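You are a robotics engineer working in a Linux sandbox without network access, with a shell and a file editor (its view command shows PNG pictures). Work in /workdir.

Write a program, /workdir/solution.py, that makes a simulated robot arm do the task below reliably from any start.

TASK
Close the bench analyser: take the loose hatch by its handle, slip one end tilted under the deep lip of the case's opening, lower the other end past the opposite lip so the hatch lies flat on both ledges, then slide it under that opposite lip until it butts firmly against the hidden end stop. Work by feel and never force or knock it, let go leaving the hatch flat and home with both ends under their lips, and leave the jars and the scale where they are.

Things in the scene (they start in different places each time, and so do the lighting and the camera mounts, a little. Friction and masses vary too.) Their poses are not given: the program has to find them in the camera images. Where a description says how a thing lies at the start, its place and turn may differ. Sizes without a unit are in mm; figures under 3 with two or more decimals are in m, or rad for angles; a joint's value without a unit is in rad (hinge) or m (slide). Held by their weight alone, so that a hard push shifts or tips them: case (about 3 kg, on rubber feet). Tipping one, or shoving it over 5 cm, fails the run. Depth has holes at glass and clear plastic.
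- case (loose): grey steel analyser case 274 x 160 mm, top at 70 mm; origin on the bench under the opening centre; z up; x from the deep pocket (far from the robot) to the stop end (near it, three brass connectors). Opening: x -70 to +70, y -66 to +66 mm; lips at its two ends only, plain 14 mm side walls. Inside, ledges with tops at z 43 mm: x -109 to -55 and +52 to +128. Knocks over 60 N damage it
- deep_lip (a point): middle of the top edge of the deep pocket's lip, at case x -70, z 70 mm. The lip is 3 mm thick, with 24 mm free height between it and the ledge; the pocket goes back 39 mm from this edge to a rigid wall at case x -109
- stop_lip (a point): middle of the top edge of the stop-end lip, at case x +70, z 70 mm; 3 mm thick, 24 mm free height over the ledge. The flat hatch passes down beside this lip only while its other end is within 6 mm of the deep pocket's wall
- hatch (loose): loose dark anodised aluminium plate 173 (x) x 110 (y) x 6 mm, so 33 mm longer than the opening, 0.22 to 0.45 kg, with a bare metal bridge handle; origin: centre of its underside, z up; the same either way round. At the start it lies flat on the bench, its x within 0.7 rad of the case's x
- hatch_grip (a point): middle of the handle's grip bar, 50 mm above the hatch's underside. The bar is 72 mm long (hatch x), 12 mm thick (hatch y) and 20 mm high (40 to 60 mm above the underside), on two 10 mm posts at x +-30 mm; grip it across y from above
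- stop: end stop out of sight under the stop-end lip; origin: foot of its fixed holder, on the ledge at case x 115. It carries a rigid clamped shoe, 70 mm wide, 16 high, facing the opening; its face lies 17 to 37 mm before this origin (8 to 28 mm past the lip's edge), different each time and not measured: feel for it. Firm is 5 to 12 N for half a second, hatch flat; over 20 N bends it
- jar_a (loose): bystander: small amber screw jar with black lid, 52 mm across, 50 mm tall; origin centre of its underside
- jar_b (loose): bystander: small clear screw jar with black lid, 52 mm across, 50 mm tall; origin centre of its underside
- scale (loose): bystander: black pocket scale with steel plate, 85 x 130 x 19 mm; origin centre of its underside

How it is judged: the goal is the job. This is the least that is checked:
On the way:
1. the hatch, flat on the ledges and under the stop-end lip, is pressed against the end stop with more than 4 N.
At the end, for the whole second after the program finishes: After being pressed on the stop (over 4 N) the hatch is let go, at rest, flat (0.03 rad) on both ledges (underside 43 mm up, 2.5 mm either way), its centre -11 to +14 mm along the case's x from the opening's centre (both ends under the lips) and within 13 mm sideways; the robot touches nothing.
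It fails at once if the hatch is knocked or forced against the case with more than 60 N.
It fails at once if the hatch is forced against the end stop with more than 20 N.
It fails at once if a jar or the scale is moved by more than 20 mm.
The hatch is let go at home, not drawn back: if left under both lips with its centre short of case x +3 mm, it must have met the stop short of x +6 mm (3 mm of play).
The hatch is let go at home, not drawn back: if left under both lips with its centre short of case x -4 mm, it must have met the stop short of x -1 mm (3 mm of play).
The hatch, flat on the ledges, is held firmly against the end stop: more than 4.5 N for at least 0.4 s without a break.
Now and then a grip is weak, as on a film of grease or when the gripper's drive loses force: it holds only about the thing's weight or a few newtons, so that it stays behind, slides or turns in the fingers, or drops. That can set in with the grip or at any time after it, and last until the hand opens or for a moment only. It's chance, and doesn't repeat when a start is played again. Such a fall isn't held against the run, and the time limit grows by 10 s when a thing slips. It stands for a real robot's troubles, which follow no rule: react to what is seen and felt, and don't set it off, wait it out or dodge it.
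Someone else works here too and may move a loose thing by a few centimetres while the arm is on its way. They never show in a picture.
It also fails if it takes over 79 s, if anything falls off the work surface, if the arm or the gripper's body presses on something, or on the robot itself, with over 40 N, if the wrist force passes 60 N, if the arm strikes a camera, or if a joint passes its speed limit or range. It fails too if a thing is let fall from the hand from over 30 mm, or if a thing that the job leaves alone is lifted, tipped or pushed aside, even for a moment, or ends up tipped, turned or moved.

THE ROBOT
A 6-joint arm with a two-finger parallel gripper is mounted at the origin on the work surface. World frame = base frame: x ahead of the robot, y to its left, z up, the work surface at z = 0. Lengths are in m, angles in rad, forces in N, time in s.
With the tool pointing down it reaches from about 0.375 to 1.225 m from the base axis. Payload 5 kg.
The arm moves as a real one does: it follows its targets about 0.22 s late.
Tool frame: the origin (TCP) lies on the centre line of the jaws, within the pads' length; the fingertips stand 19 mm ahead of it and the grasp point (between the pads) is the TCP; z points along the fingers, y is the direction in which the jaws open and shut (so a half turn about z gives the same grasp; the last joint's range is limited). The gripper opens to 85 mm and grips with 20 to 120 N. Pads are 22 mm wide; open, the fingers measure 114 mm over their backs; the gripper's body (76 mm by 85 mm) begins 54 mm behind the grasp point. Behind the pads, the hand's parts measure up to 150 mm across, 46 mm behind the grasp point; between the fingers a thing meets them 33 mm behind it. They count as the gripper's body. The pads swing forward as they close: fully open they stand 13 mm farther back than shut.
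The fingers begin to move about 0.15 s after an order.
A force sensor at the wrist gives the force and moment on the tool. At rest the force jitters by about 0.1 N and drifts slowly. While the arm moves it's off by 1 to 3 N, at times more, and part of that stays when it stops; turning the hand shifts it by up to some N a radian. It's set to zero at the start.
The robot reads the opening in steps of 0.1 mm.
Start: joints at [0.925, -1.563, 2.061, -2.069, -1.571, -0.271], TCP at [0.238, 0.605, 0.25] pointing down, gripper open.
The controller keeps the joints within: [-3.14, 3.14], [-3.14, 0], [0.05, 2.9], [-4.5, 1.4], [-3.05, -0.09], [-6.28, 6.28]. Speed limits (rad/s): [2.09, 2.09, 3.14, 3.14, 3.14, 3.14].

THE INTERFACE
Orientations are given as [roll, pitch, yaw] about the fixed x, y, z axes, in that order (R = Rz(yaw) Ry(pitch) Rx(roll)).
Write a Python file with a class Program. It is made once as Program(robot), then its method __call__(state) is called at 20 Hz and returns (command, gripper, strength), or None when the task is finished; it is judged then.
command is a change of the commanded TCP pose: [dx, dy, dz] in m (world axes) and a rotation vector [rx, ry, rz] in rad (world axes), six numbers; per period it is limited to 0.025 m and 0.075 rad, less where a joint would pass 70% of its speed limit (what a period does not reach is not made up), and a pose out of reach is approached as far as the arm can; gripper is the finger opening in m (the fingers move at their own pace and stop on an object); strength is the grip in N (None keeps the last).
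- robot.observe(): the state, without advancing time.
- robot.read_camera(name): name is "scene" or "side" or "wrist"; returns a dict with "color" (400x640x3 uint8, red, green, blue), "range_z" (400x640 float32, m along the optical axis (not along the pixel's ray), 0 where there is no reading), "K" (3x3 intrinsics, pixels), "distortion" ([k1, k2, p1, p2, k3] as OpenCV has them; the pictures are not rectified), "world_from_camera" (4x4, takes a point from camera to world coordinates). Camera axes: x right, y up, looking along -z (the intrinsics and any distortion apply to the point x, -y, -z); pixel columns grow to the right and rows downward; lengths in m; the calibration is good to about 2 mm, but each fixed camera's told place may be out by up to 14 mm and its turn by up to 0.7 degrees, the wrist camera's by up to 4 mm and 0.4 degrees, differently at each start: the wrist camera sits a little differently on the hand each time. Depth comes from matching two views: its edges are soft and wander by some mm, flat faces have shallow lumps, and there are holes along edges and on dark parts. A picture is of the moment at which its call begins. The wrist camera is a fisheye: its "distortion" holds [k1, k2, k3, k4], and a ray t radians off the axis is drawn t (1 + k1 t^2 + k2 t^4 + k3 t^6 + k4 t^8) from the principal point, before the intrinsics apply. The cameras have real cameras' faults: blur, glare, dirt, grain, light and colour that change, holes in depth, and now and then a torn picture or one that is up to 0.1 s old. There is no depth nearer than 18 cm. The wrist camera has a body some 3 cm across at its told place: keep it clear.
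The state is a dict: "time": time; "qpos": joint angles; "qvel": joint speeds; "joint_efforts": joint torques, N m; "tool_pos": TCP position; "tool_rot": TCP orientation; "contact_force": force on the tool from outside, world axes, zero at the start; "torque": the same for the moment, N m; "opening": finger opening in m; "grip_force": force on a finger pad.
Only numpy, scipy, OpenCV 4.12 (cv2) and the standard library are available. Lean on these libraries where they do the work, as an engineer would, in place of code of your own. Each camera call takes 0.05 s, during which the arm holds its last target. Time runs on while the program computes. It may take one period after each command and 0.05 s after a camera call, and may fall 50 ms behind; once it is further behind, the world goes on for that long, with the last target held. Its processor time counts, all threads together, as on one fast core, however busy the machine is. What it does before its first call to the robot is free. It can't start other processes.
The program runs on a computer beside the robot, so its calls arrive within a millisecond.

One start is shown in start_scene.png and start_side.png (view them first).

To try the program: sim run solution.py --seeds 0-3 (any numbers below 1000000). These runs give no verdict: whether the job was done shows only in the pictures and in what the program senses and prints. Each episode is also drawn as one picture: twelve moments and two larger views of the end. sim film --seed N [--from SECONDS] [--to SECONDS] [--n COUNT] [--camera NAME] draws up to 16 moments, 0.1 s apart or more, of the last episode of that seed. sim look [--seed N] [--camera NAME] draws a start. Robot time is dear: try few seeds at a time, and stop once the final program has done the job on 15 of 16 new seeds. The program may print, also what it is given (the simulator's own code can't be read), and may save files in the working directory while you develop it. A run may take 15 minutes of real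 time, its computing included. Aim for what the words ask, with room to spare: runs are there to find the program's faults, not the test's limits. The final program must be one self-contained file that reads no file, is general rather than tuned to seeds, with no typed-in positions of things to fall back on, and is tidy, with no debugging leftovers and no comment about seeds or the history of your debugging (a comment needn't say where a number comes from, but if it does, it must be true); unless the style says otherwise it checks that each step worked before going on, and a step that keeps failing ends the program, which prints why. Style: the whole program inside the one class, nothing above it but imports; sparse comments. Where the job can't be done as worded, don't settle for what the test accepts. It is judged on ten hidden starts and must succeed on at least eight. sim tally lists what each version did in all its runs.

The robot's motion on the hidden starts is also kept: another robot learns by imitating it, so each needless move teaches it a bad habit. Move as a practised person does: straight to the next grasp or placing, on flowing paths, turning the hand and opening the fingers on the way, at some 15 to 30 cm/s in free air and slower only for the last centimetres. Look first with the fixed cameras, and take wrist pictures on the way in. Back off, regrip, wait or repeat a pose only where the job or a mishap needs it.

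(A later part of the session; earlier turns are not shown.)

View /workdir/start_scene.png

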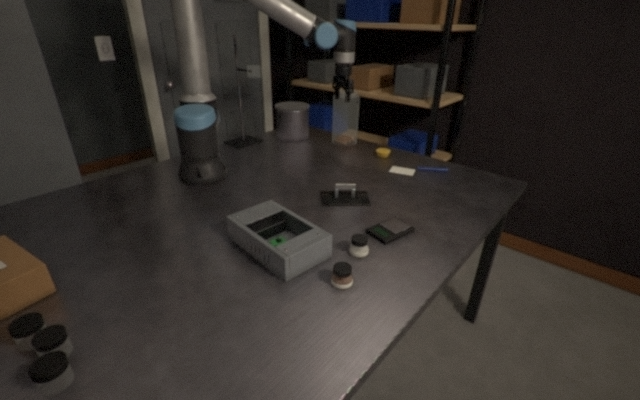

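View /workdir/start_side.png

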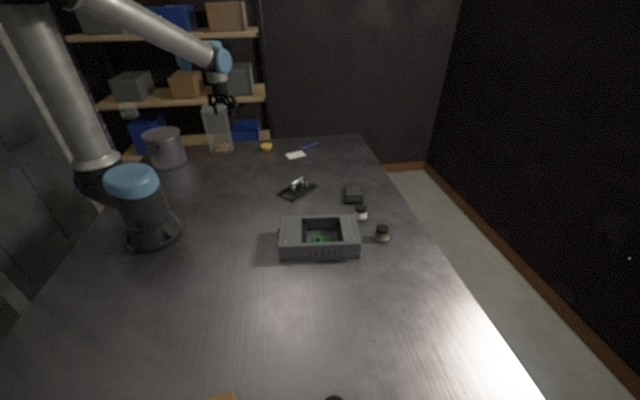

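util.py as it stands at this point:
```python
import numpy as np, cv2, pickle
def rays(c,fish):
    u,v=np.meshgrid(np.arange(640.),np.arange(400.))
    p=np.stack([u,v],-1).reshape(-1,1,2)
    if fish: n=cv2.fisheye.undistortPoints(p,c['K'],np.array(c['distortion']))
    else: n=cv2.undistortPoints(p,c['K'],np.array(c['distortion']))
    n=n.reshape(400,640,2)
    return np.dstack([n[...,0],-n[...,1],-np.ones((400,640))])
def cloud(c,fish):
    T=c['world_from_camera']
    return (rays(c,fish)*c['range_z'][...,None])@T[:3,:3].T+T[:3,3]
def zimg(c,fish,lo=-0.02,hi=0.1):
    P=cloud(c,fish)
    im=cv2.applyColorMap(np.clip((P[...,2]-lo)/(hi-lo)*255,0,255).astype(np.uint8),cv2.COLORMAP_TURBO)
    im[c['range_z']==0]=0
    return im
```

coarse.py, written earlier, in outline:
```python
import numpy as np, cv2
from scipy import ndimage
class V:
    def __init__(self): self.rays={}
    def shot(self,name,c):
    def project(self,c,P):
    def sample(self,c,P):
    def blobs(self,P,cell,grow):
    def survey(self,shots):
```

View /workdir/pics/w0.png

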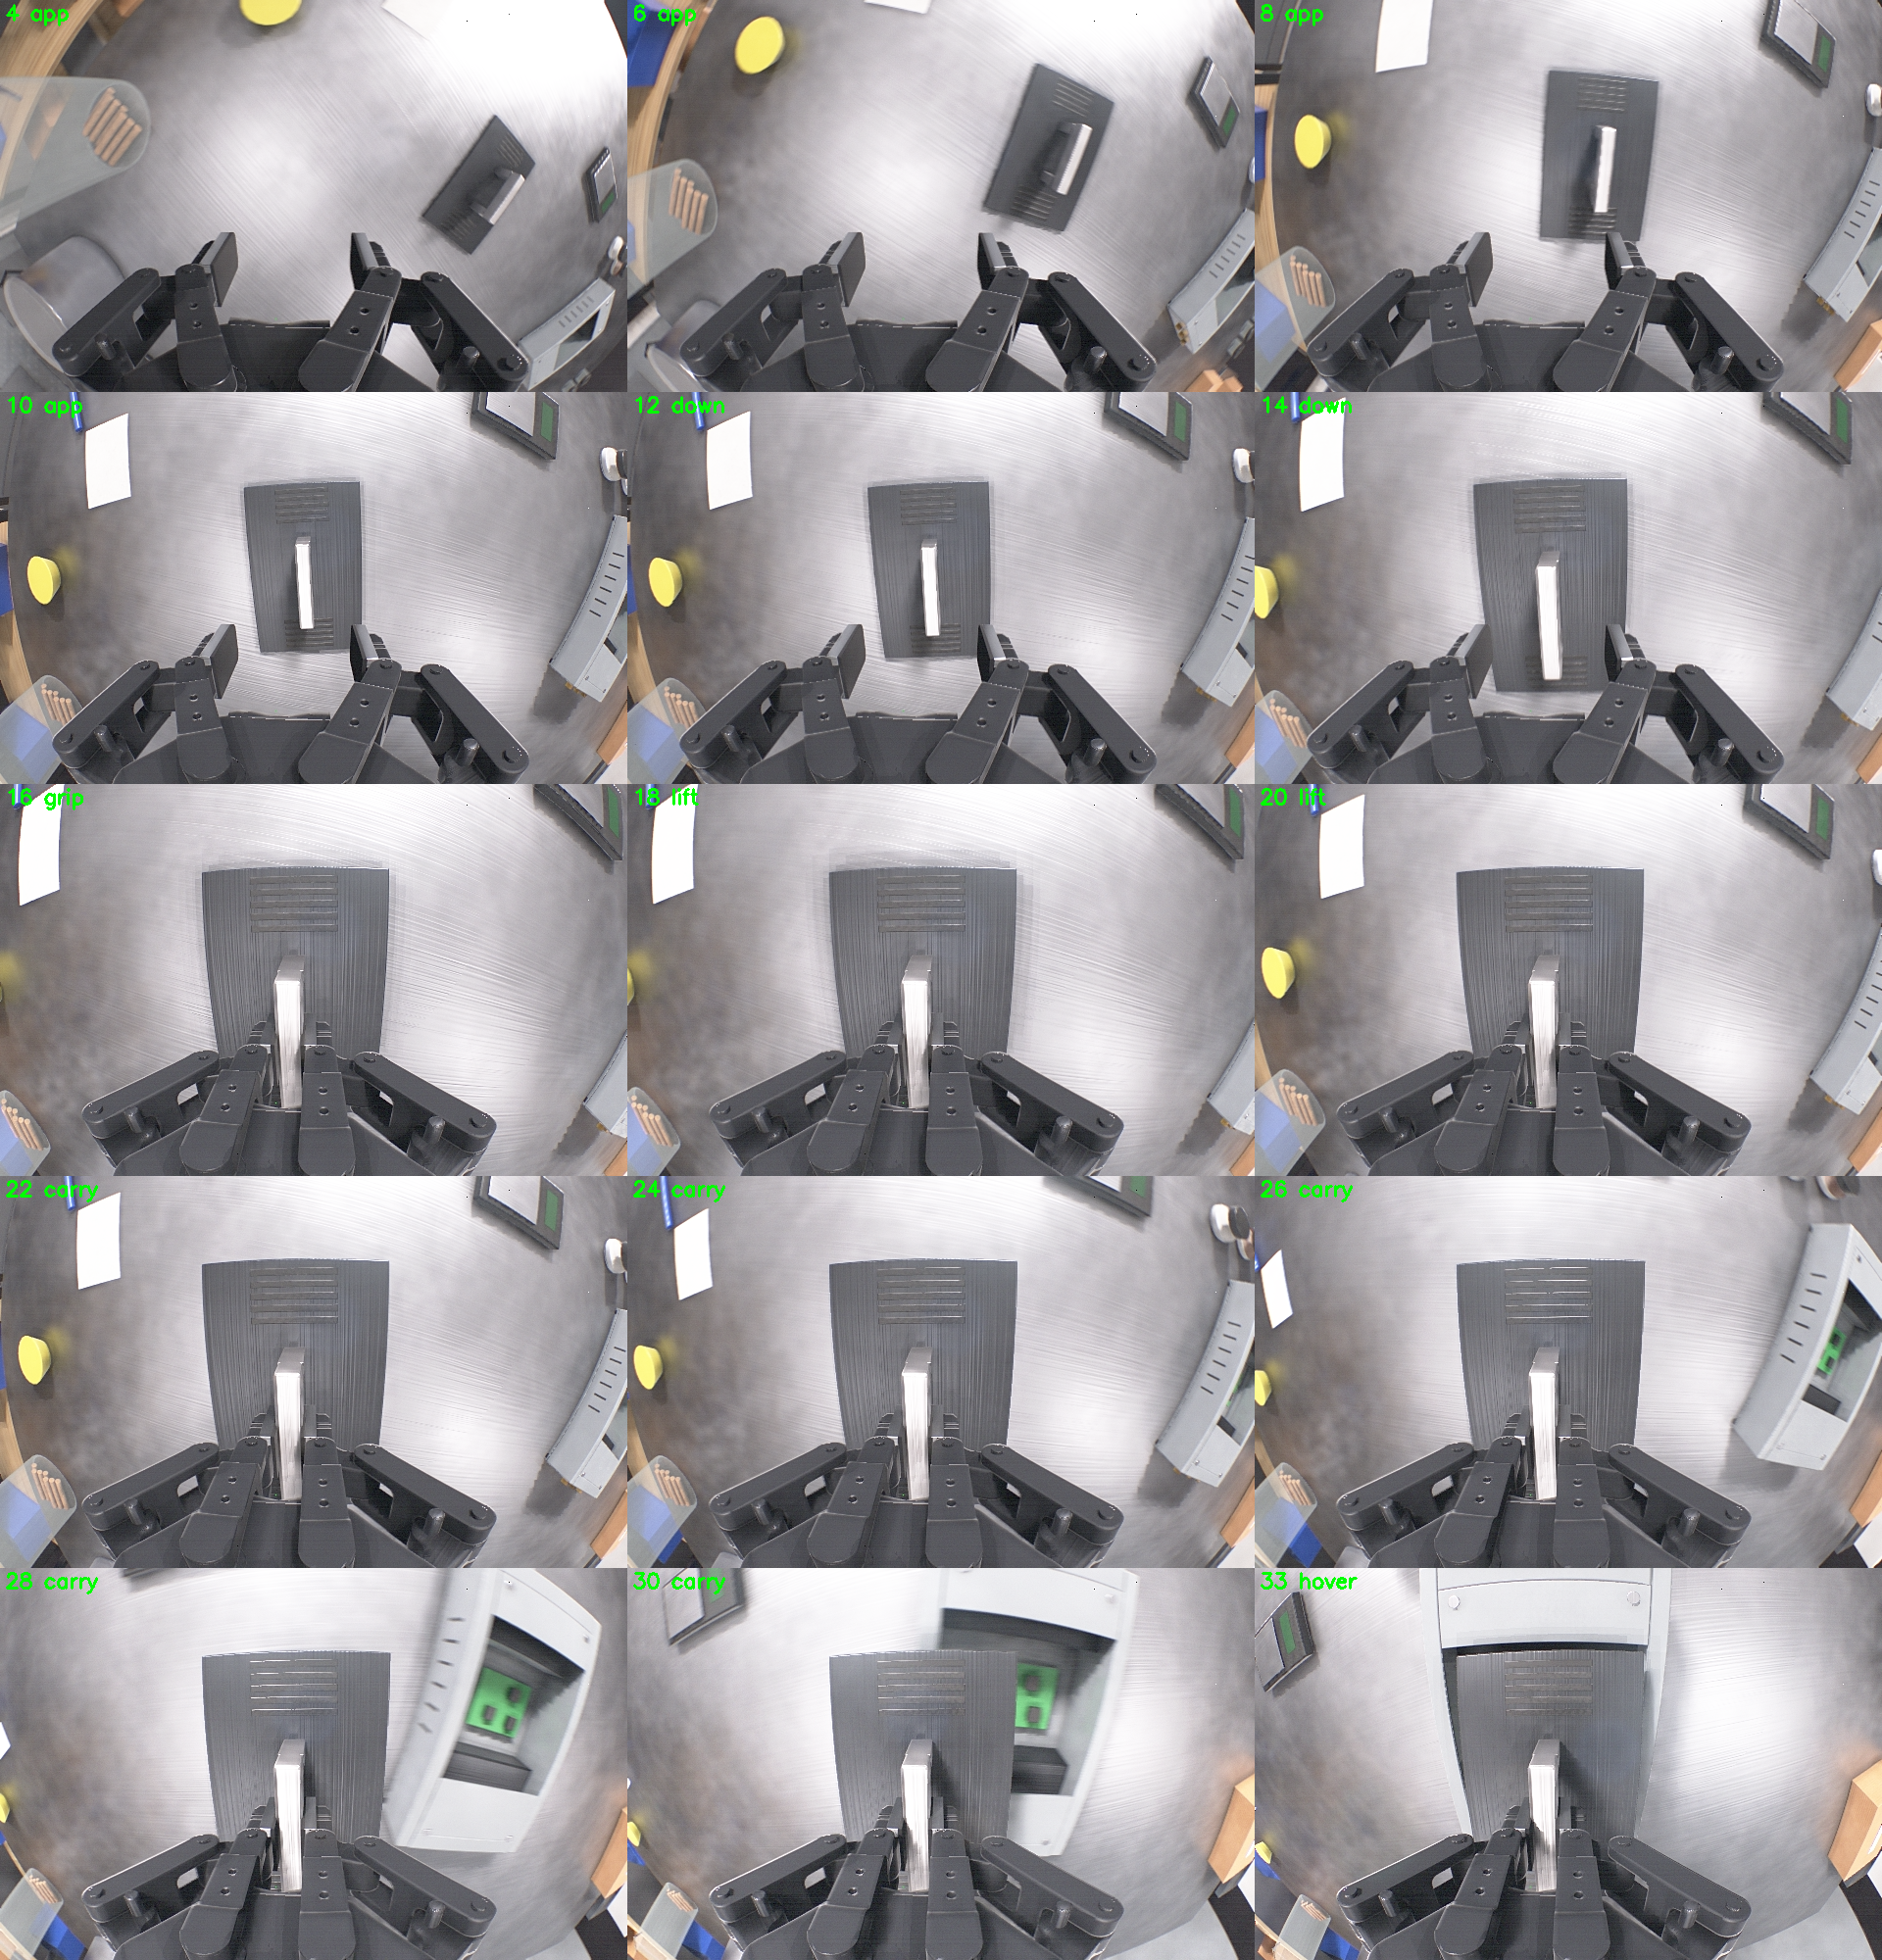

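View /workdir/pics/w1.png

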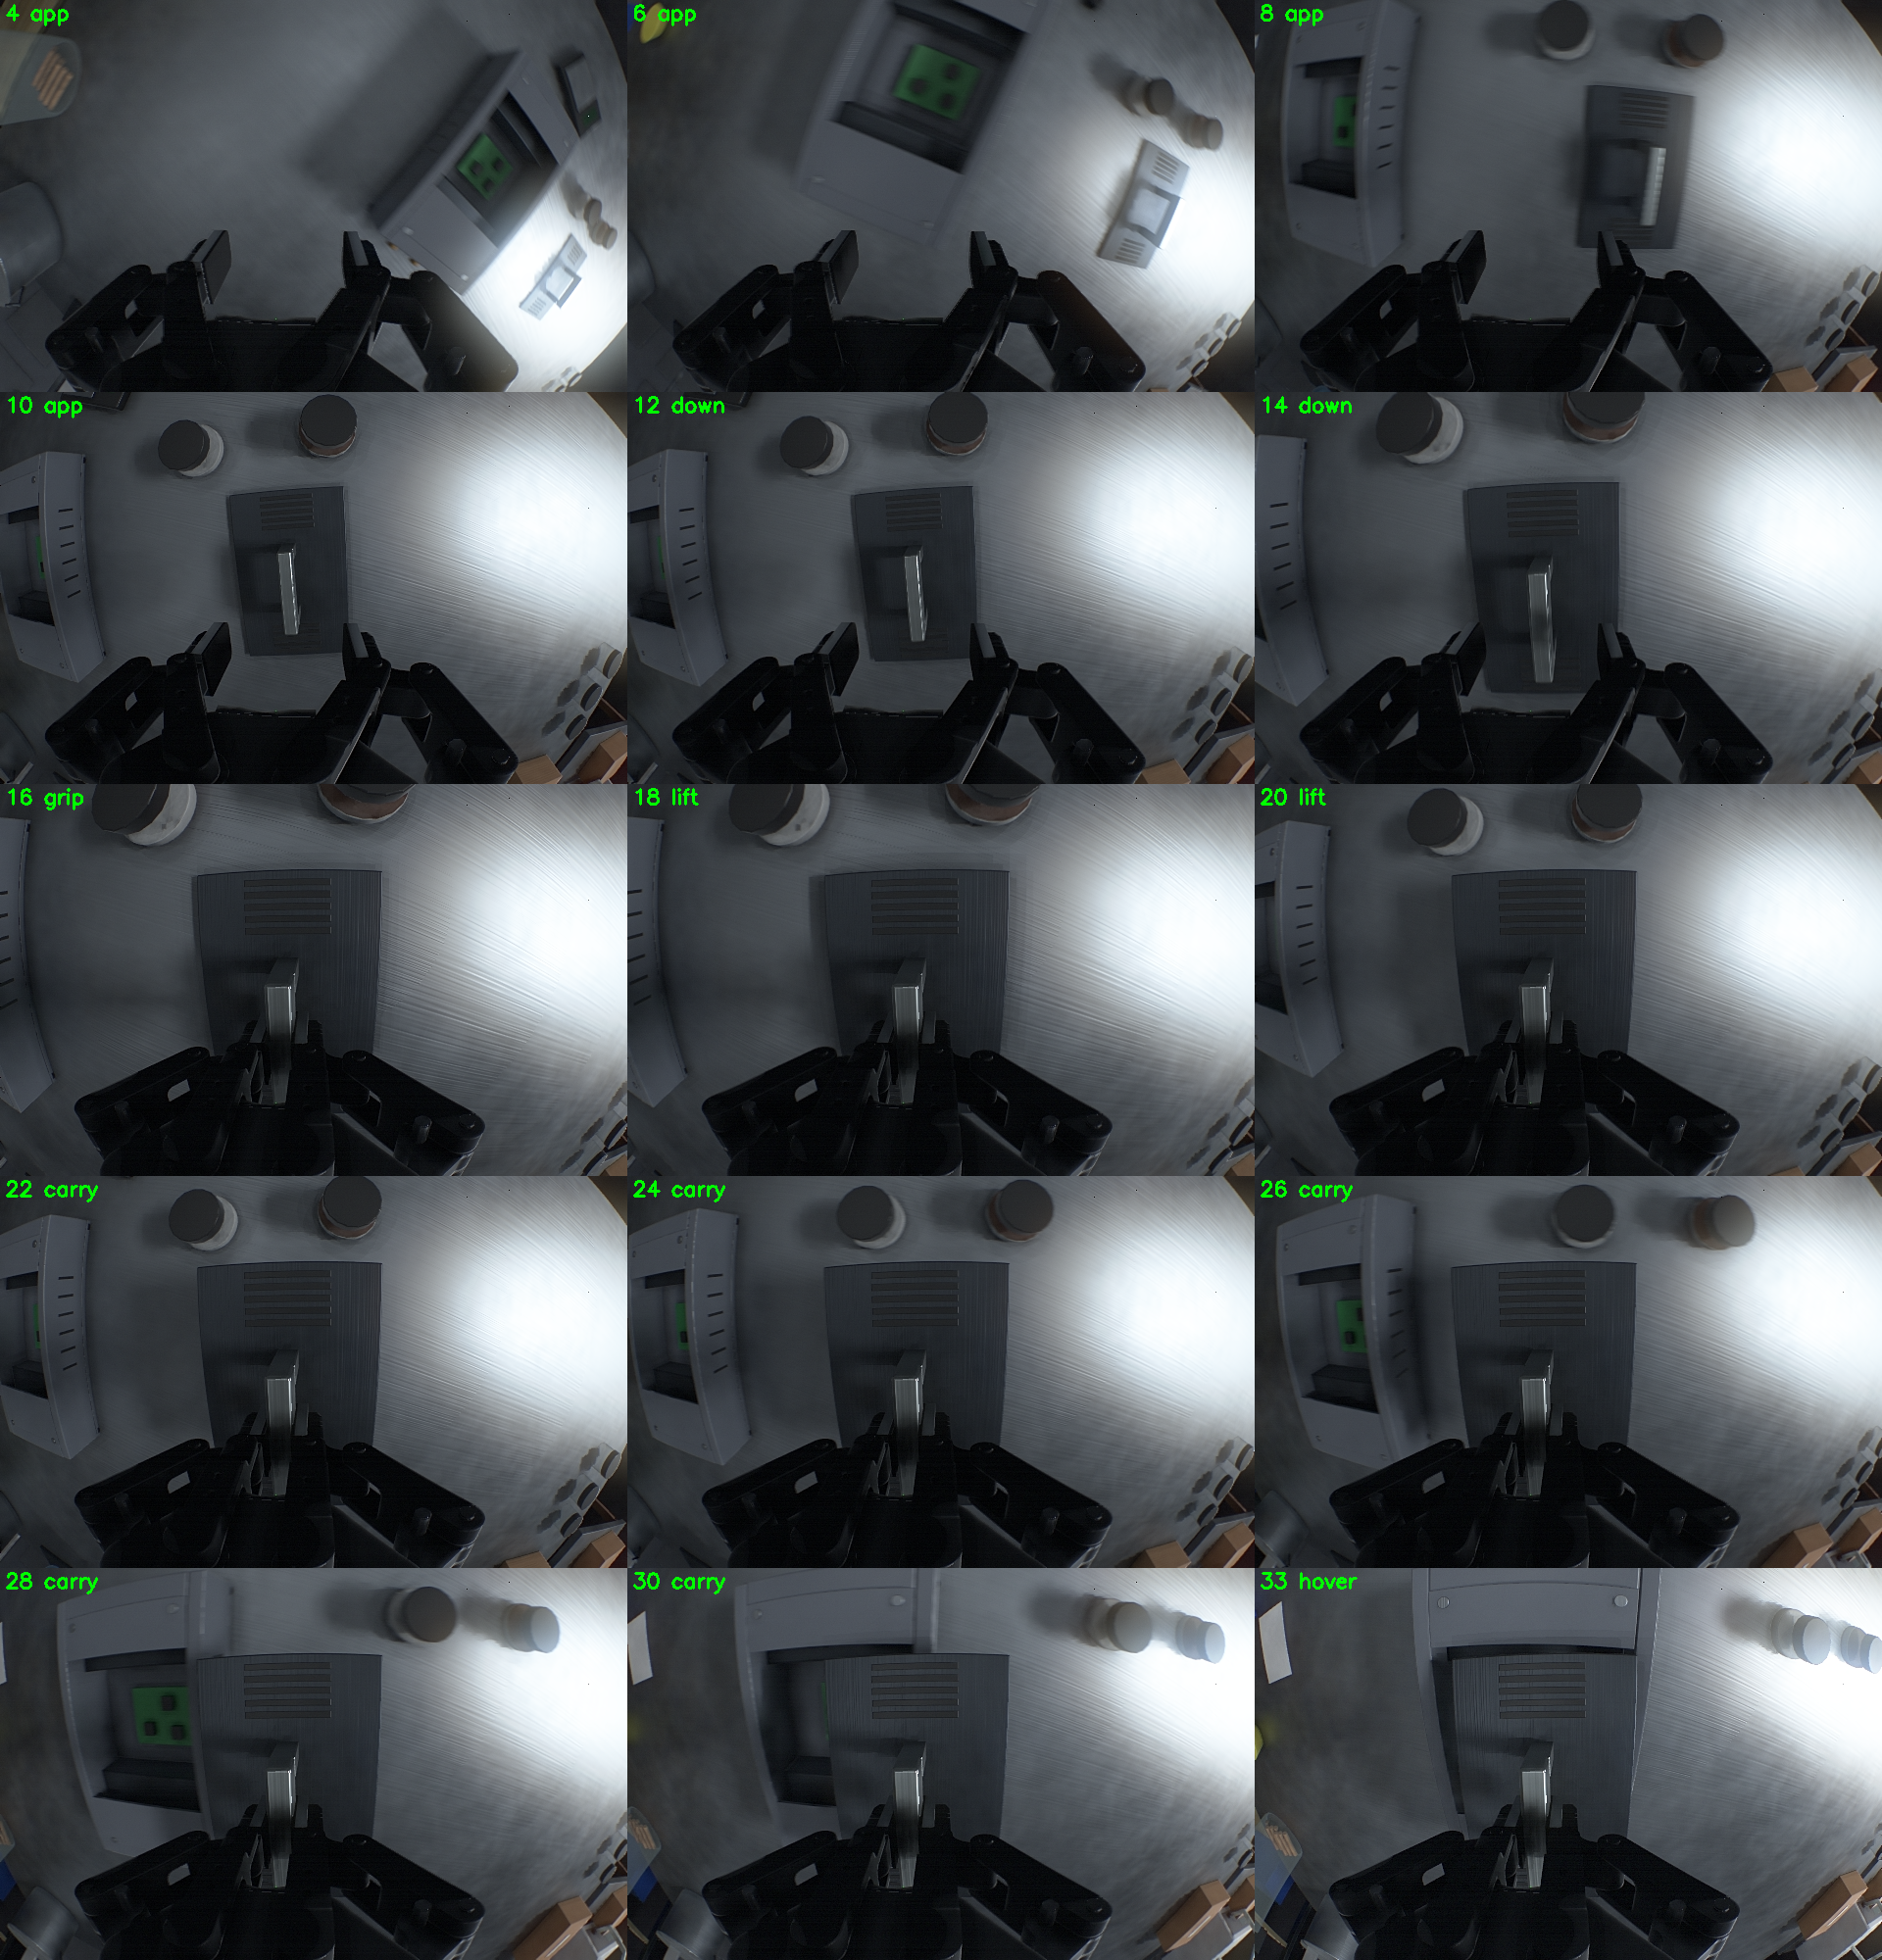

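```bash
cd /workdir; python3 - <<'E'
from util import *
from coarse import V
v=V()
rows=[];rows2=[]
for k,f in enumerate(('data/b_0.553.pkl','data/b_0.558.pkl')):
    sh,log,sv=pickle.load(open(f,'rb'))
    for idx in((7,10,14),(28,31,33)):
        rows.append(np.hstack([zimg(sh[i][2],True,-0.01,0.09) for i in idx]))
    cen,a=sv[:2]
    r=[]
    for i in (27,29,31,33) if k==0 else (6,27,31,33):
        c=v.shot('wrist',sh[i][2])
        u,w=np.mgrid[0.17:-0.17:-0.0005,0.12:-0.12:-0.0005]
        X=np.stack([cen[0]+u*np.cos(a)-w*np.sin(a),cen[1]+u*np.sin(a)+w*np.cos(a),u*0+0.07],-1)
        uv=v.project(c,X).astype(np.float32)
        r.append(cv2.convertScaleAbs(cv2.remap(c['color'][...,::-1].copy(),uv[...,0],uv[...,1],1),alpha=1+k))
    rows2.append(np.hstack(r))
cv2.imwrite('pics/a.png',np.vstack(rows));cv2.imwrite('pics/b.png',np.vstack(rows2))
E
```

View /workdir/pics/a.png

View /workdir/pics/b.png

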